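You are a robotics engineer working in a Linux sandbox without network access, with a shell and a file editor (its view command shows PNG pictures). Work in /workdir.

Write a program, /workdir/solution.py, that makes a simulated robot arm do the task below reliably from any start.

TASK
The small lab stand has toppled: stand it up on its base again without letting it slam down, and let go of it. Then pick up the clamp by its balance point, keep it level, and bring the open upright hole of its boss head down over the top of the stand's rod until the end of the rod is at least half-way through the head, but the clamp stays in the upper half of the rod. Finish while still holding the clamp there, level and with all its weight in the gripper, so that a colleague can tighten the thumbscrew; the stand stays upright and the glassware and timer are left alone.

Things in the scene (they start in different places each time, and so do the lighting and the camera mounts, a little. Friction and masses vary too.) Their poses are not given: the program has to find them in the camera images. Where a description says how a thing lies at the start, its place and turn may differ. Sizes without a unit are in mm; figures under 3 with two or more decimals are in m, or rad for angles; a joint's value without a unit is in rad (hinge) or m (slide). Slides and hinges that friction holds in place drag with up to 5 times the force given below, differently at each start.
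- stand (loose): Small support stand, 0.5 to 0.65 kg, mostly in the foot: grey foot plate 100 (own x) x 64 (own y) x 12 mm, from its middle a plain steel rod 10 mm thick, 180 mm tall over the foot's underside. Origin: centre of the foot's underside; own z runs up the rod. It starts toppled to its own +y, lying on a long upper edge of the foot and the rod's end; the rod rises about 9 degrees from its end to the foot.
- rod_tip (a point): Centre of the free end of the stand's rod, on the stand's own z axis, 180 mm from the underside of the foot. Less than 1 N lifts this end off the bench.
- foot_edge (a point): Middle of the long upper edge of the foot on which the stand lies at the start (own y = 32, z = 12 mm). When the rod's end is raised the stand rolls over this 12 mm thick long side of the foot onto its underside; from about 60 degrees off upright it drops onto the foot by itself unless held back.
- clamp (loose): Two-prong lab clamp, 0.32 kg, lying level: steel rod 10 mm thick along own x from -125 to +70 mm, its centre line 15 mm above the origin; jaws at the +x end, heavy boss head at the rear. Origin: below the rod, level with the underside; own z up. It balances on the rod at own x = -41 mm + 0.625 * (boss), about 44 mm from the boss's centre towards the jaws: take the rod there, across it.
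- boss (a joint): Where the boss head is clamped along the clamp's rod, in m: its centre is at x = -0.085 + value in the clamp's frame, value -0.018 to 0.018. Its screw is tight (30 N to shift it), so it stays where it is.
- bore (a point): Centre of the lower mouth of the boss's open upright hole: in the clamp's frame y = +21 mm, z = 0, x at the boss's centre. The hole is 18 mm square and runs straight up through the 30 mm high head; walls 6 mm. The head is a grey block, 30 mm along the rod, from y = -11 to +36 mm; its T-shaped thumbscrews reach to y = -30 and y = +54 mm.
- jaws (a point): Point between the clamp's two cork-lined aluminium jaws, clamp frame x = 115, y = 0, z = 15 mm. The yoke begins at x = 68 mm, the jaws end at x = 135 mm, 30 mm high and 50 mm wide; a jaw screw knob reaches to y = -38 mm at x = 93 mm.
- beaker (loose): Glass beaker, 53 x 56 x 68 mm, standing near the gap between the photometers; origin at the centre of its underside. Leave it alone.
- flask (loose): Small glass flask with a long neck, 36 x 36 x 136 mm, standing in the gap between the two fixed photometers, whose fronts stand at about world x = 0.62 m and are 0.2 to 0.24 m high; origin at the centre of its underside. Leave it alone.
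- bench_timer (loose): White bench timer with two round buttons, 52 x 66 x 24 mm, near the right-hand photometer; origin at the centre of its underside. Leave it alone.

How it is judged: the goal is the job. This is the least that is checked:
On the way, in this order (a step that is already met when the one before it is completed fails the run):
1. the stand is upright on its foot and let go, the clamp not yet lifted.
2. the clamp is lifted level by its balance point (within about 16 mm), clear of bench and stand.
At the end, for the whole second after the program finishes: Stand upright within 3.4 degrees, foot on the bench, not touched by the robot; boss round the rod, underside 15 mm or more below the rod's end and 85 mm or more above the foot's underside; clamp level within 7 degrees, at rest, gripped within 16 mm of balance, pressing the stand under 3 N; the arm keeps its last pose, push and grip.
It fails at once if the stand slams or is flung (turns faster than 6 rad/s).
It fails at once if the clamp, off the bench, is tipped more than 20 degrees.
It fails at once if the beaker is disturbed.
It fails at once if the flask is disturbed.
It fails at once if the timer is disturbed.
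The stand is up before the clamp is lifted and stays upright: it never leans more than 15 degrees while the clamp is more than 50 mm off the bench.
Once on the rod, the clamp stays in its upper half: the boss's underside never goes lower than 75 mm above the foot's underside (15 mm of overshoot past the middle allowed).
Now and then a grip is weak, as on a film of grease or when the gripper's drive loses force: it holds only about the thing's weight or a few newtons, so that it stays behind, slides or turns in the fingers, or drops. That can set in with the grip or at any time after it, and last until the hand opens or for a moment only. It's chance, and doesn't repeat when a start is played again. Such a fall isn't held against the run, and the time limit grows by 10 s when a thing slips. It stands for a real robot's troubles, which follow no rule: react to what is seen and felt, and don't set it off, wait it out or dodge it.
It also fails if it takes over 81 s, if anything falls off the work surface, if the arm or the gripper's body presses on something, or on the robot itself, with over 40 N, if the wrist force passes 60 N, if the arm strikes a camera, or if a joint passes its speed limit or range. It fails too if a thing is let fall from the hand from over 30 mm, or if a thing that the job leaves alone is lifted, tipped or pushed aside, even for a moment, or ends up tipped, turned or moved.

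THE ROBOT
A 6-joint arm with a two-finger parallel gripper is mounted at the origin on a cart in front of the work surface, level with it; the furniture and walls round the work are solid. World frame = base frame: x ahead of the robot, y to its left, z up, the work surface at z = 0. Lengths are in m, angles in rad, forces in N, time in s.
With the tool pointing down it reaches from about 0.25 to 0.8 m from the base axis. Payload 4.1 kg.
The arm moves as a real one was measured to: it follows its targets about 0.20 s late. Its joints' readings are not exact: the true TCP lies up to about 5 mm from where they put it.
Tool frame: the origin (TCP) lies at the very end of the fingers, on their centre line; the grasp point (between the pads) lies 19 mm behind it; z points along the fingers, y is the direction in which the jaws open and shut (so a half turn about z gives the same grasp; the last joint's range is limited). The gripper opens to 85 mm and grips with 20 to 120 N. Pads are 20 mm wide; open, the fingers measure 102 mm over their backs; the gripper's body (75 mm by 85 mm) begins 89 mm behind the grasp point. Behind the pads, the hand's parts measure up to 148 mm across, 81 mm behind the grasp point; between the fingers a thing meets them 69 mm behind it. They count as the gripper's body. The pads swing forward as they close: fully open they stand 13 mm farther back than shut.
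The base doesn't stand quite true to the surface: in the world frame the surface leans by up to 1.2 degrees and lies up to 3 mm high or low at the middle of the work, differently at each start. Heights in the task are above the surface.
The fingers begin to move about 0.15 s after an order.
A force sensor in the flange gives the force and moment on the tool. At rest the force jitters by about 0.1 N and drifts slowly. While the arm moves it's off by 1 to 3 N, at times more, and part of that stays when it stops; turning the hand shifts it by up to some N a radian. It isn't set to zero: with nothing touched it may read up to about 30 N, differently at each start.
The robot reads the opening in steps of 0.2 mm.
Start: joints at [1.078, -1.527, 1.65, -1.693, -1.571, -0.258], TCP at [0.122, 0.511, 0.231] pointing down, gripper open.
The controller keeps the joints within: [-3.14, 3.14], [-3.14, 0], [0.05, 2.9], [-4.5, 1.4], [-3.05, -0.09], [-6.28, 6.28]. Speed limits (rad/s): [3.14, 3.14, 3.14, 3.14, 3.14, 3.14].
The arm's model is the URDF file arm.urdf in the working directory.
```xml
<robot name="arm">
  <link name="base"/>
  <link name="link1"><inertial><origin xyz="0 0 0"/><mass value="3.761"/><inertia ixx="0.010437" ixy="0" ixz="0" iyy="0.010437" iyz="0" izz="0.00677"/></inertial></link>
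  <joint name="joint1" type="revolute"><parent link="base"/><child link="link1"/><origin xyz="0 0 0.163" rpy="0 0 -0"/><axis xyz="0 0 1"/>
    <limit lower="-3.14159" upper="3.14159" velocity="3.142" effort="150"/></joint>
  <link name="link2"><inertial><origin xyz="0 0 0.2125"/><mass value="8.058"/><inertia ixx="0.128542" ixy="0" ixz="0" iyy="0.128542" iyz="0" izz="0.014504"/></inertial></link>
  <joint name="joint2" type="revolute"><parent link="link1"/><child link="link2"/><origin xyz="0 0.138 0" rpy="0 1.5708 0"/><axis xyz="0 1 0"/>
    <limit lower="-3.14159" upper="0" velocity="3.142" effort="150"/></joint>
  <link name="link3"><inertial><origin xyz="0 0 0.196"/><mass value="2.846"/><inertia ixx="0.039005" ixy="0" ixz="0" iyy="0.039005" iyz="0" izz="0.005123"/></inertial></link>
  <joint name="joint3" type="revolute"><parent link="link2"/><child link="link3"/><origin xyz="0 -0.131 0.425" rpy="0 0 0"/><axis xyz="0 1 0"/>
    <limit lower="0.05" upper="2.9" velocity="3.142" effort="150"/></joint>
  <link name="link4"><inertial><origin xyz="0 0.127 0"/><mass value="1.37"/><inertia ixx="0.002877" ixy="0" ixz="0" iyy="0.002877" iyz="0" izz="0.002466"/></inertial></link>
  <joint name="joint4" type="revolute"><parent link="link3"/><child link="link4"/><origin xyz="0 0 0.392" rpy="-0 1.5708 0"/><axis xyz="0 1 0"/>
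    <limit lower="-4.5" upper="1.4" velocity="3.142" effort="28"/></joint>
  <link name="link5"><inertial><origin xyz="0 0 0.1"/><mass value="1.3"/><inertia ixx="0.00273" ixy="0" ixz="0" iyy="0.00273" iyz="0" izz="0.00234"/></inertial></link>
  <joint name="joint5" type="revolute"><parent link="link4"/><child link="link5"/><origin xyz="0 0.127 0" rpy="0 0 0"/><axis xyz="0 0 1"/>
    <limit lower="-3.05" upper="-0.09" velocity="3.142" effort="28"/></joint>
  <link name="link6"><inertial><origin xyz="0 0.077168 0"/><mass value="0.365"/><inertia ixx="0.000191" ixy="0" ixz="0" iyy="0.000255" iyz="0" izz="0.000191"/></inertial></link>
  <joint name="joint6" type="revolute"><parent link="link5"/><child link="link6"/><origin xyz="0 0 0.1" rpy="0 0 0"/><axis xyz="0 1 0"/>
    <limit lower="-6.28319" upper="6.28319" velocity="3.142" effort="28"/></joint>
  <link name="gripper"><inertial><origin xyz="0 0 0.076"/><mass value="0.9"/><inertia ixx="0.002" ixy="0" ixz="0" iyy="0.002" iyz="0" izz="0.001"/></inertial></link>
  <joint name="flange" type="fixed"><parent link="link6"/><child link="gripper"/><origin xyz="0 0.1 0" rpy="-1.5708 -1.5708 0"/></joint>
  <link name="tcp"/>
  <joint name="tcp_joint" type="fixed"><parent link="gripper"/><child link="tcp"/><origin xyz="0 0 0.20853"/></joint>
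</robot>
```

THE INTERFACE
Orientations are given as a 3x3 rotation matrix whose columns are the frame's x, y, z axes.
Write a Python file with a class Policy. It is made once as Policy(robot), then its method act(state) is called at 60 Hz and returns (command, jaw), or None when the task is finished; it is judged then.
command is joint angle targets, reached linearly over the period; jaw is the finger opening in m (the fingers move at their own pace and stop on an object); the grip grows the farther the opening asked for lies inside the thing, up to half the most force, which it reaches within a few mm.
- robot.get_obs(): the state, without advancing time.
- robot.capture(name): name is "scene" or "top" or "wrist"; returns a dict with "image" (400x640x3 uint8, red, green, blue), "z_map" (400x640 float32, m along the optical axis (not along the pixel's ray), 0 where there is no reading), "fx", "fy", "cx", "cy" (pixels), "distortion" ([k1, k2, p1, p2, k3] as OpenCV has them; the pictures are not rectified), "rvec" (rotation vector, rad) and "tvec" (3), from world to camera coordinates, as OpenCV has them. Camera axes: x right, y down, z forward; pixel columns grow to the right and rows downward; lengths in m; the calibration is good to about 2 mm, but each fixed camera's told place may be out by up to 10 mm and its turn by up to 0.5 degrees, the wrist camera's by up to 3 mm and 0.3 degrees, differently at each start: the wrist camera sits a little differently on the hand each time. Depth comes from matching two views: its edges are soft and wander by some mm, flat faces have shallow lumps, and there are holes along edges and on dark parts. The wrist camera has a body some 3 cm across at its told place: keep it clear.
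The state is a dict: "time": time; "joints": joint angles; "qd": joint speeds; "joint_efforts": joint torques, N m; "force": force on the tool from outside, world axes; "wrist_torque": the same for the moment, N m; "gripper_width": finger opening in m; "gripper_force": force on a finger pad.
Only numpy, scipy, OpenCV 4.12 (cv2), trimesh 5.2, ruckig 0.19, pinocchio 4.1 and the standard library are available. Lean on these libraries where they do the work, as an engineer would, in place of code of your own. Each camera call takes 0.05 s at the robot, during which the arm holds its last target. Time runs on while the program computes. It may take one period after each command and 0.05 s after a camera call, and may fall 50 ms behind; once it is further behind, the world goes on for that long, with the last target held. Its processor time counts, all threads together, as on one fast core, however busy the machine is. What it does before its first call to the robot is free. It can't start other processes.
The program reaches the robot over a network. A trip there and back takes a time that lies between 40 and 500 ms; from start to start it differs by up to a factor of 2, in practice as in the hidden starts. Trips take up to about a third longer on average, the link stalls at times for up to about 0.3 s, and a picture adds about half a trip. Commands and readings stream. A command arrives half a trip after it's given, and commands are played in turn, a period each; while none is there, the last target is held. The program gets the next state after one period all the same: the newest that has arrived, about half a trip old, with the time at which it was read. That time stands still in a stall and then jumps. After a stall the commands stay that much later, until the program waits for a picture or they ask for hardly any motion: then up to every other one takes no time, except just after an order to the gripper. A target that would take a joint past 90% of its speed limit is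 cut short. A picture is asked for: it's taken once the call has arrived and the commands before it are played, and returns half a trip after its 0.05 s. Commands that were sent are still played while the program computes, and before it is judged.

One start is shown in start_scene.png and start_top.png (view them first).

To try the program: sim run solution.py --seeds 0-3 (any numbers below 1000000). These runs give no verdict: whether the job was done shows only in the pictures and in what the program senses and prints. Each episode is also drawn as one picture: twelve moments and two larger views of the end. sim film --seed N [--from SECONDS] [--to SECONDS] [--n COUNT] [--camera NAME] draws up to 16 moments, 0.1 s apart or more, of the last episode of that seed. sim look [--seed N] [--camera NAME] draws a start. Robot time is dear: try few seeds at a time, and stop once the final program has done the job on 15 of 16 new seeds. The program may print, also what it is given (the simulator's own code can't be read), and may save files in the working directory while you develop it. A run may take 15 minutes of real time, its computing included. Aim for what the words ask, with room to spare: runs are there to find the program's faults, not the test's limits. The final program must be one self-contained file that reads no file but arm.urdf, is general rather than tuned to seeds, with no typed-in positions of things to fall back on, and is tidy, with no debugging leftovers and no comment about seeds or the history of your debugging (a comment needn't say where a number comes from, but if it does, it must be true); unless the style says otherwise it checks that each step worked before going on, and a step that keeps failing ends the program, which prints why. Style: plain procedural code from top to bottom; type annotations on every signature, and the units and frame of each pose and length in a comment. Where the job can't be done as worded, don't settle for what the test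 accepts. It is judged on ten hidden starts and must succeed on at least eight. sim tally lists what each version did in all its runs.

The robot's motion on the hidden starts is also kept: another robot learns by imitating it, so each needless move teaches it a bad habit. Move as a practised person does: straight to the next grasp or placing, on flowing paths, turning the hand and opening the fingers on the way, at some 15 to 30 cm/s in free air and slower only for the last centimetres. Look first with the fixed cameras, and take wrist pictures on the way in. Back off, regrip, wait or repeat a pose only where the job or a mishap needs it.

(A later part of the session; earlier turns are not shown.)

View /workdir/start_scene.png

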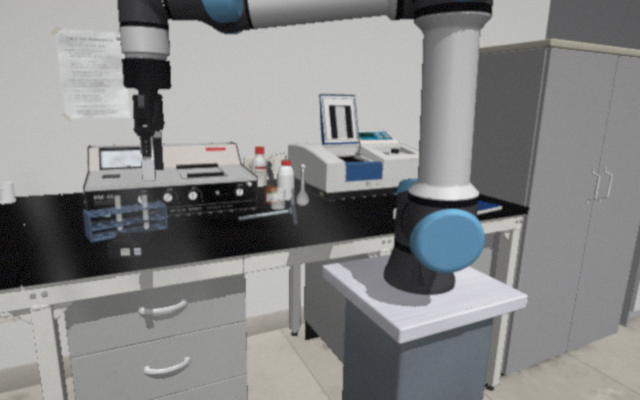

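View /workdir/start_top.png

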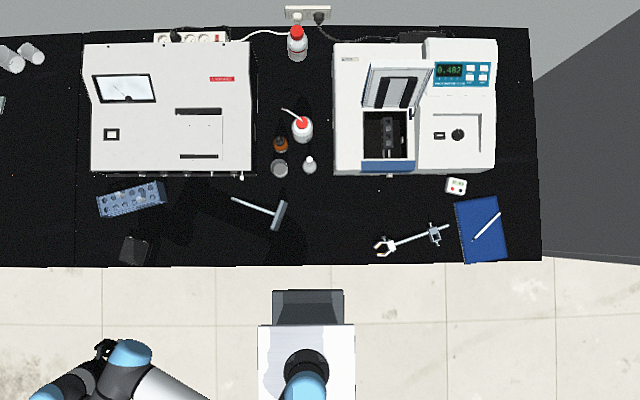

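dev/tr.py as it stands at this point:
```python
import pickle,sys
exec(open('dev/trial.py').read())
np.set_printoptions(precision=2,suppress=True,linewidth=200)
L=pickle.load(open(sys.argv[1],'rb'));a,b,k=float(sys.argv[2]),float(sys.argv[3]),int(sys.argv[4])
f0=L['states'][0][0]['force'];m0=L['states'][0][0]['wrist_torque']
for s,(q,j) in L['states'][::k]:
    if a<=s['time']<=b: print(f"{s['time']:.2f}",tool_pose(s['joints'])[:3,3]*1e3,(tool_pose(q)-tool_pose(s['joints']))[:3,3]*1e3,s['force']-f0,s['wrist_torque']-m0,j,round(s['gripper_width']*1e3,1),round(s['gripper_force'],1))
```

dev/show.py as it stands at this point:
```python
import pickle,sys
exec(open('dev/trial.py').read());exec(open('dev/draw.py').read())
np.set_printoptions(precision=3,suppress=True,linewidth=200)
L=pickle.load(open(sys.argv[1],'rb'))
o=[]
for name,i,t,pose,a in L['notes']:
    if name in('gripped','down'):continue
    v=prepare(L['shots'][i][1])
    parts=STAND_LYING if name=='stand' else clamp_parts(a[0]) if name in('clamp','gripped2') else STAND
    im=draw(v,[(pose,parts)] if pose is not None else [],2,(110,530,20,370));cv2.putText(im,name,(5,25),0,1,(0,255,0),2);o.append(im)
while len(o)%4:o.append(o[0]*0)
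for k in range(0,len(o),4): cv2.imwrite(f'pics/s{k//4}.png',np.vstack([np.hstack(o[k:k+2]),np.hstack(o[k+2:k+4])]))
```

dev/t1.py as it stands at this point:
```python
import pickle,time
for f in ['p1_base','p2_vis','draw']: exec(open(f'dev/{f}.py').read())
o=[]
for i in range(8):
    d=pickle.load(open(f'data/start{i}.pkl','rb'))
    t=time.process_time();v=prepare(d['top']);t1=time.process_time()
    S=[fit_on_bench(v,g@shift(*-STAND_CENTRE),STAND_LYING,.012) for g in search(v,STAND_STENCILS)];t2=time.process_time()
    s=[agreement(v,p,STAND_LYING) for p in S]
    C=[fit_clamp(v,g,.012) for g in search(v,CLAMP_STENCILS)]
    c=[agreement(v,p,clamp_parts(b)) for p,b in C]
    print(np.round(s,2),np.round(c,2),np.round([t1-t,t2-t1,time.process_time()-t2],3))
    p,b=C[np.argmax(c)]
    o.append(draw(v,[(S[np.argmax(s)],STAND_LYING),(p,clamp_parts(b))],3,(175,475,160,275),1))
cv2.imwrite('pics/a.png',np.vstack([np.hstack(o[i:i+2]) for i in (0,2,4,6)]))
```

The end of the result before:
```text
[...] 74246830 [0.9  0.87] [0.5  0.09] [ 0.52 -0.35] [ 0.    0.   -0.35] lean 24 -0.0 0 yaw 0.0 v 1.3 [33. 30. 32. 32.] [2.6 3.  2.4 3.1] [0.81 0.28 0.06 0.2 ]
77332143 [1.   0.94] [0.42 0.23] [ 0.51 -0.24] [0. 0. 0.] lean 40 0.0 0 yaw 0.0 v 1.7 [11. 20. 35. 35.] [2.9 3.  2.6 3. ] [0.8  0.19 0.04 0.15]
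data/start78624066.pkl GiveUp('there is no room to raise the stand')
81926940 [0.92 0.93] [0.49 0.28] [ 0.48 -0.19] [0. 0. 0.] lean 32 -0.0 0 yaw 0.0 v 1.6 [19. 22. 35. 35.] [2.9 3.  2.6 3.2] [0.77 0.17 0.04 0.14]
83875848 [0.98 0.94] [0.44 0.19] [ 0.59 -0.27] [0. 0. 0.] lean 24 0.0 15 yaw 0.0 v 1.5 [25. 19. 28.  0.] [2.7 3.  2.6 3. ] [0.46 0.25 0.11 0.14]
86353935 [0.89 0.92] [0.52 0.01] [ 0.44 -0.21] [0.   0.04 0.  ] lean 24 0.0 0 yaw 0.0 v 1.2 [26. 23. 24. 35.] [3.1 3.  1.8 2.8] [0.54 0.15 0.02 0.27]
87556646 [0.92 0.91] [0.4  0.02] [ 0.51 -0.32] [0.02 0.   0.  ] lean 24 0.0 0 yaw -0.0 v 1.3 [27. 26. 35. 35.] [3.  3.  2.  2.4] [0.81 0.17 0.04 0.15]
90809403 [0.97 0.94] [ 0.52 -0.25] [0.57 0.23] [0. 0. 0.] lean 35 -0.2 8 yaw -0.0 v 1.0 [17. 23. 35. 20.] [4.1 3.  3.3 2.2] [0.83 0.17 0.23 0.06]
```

```bash
cd /workdir; cat > dev/t6.py <<'E'
import pickle,time,glob
exec(open('dev/trial.py').read());exec(open('dev/draw.py').read())
np.set_printoptions(precision=2,suppress=True,linewidth=200)
o=[]
def parts_gap(pose):
    joints=posture(pose)
    shoulder, elbow, wrist1, wrist2 = (DATA.oMi[i].translation.copy() for i in (2, 3, 4, 5))
    hand = np.c_[apply(pose, HAND[:, :3]), HAND[:, 3]]
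    outer = np.vstack([hand, np.array([[*wrist1, 0.055], [*wrist2, 0.055]])])
    upper_arm = np.linspace(shoulder, apply(DATA.oMi[2].homogeneous, np.array([0, 0, 0.425])), 14)
    trunk = cKDTree(np.vstack([upper_arm, np.linspace([0, 0, 0], [0, 0, 0.17], 6)]))
    a=trunk.query(outer[:, :3])[0] - outer[:, 3]-.065;b=cKDTree(np.linspace(elbow, wrist1, 14)).query(hand[:-3, :3])[0] - hand[:-3, 3]-.045
    return (round(a.min()*1e3),int(a.argmin())),(round(b.min()*1e3),int(b.argmin()))
for n in ['56637497','78624066','40426770','83875848','3','0']:
    d=pickle.load(open(f'data/start{n}.pkl','rb'));v=prepare(d['top']);s=survey(v);ob=all_obstacles(s)
    o.append(draw(v,[],3,(175,475,140,275),1));print(n,s.stand[:2,3],s.stand[:2,1])
    if len(n)>1:
      for r in (0,.25,-.25,-.45): print(r,[round(1e3*min(arm_gap(s.stand@tipped(LYING)@stand_grasp(r,a)@shift(0,0,-b),[ob[0],ob[2]]) for b in (0,.07))) for a in np.radians([56,48,40,32,24,16,0])])
    else:
        g,ch=plan_raise(s);q=d['obs']['joints']
        p,T=route(tool_pose(q),plan_travel(tool_pose(q),s.stand@tipped(LYING)@g@shift(0,0,-.07),HAND,ob))
        for t in np.linspace(0,T,12):print(p(t)[:3,3],parts_gap(p(t)),gaps([p(t)],HAND,ob)*1e3)
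cv2.imwrite('pics/a.png',np.vstack([np.hstack(o[i:i+2]) for i in (0,2)]))
E
python dev/t6.py
```

View /workdir/pics/a.png

```text
56637497 [0.59 0.04] [0.13 0.99]
0 [-33, -28, -24, -24, -24, -20, -23]
0.25 [-48, -45, -43, -42, -45, -45, -36]
-0.25 [-21, -20, -17, -17, -20, -19, -8]
-0.45 [-27, -27, -19, -10, -7, -3, 3]
78624066 [ 0.54 -0.3 ] [0.24 0.97]
0 [-22, -24, -25, -24, -26, -24, -18]
0.25 [-45, -46, -47, -48, -48, -43, -25]
-0.25 [-21, -16, -12, -8, -3, -1, 5]
-0.45 [-19, -7, 6, 12, 18, 21, 24]
40426770 [0.56 0.27] [-0.24  0.97]
0 [-22, -21, -17, -13, -8, 0, 17]
0.25 [-34, -36, -31, -22, -18, -6, 14]
-0.25 [-22, -18, -9, 1, 8, 13, 25]
-0.45 [-29, -27, -19, -7, 6, 22, 35]
83875848 [0.44 0.19] [-0.25  0.97]
0 [-10, -5, 2, 12, 24, 35, 35]
0.25 [-4, 3, 12, 22, 33, 35, 35]
-0.25 [-16, -15, -9, 1, 14, 29, 35]
-0.45 [-22, -24, -19, -8, 4, 20, 35]
3 [0.43 0.03] [0.61 0.79]
[0.12 0.51 0.23] ((271, 17), (112, 12)) [35.]
[0.12 0.51 0.23] ((271, 17), (112, 12)) [35.]
[0.13 0.5  0.23] ((270, 17), (113, 12)) [35.]
[0.17 0.47 0.23] ((262, 17), (114, 12)) [35.]
[0.22 0.43 0.23] ((244, 17), (111, 12)) [35.]
[0.28 0.37 0.23] ((229, 17), (96, 10)) [35.]
[0.35 0.32 0.23] ((236, 17), (43, 10)) [35.]
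[0.41 0.27 0.23] ((260, 17), (2, 10)) [35.]
[0.47 0.22 0.23] ((272, 17), (7, 10)) [35.]
[0.51 0.18 0.18] ((272, 17), (31, 10)) [35.]
[0.53 0.17 0.1 ] ((272, 17), (42, 10)) [35.]
[0.53 0.17 0.07] ((272, 17), (44, 10)) [24.15]
0 [0.42 0.06] [0.38 0.92]
[0.12 0.51 0.23] ((271, 17), (112, 12)) [35.]
[0.12 0.51 0.23] ((271, 17), (112, 12)) [35.]
[0.14 0.49 0.23] ((268, 17), (112, 12)) [35.]
[0.18 0.46 0.23] ((258, 17), (110, 12)) [35.]
[0.23 0.42 0.23] ((246, 17), (102, 12)) [35.]
[0.28 0.38 0.23] ((244, 17), (82, 10)) [35.]
[0.34 0.33 0.23] ((255, 17), (37, 10)) [35.]
[0.39 0.29 0.23] ((270, 17), (7, 10)) [35.]
[0.44 0.25 0.22] ((272, 17), (8, 10)) [35.]
[0.47 0.22 0.16] ((272, 17), (23, 10)) [35.]
[0.48 0.21 0.09] ((272, 17), (31, 10)) [35.]
[0.48 0.21 0.07] ((272, 17), (31, 10)) [35.]
```

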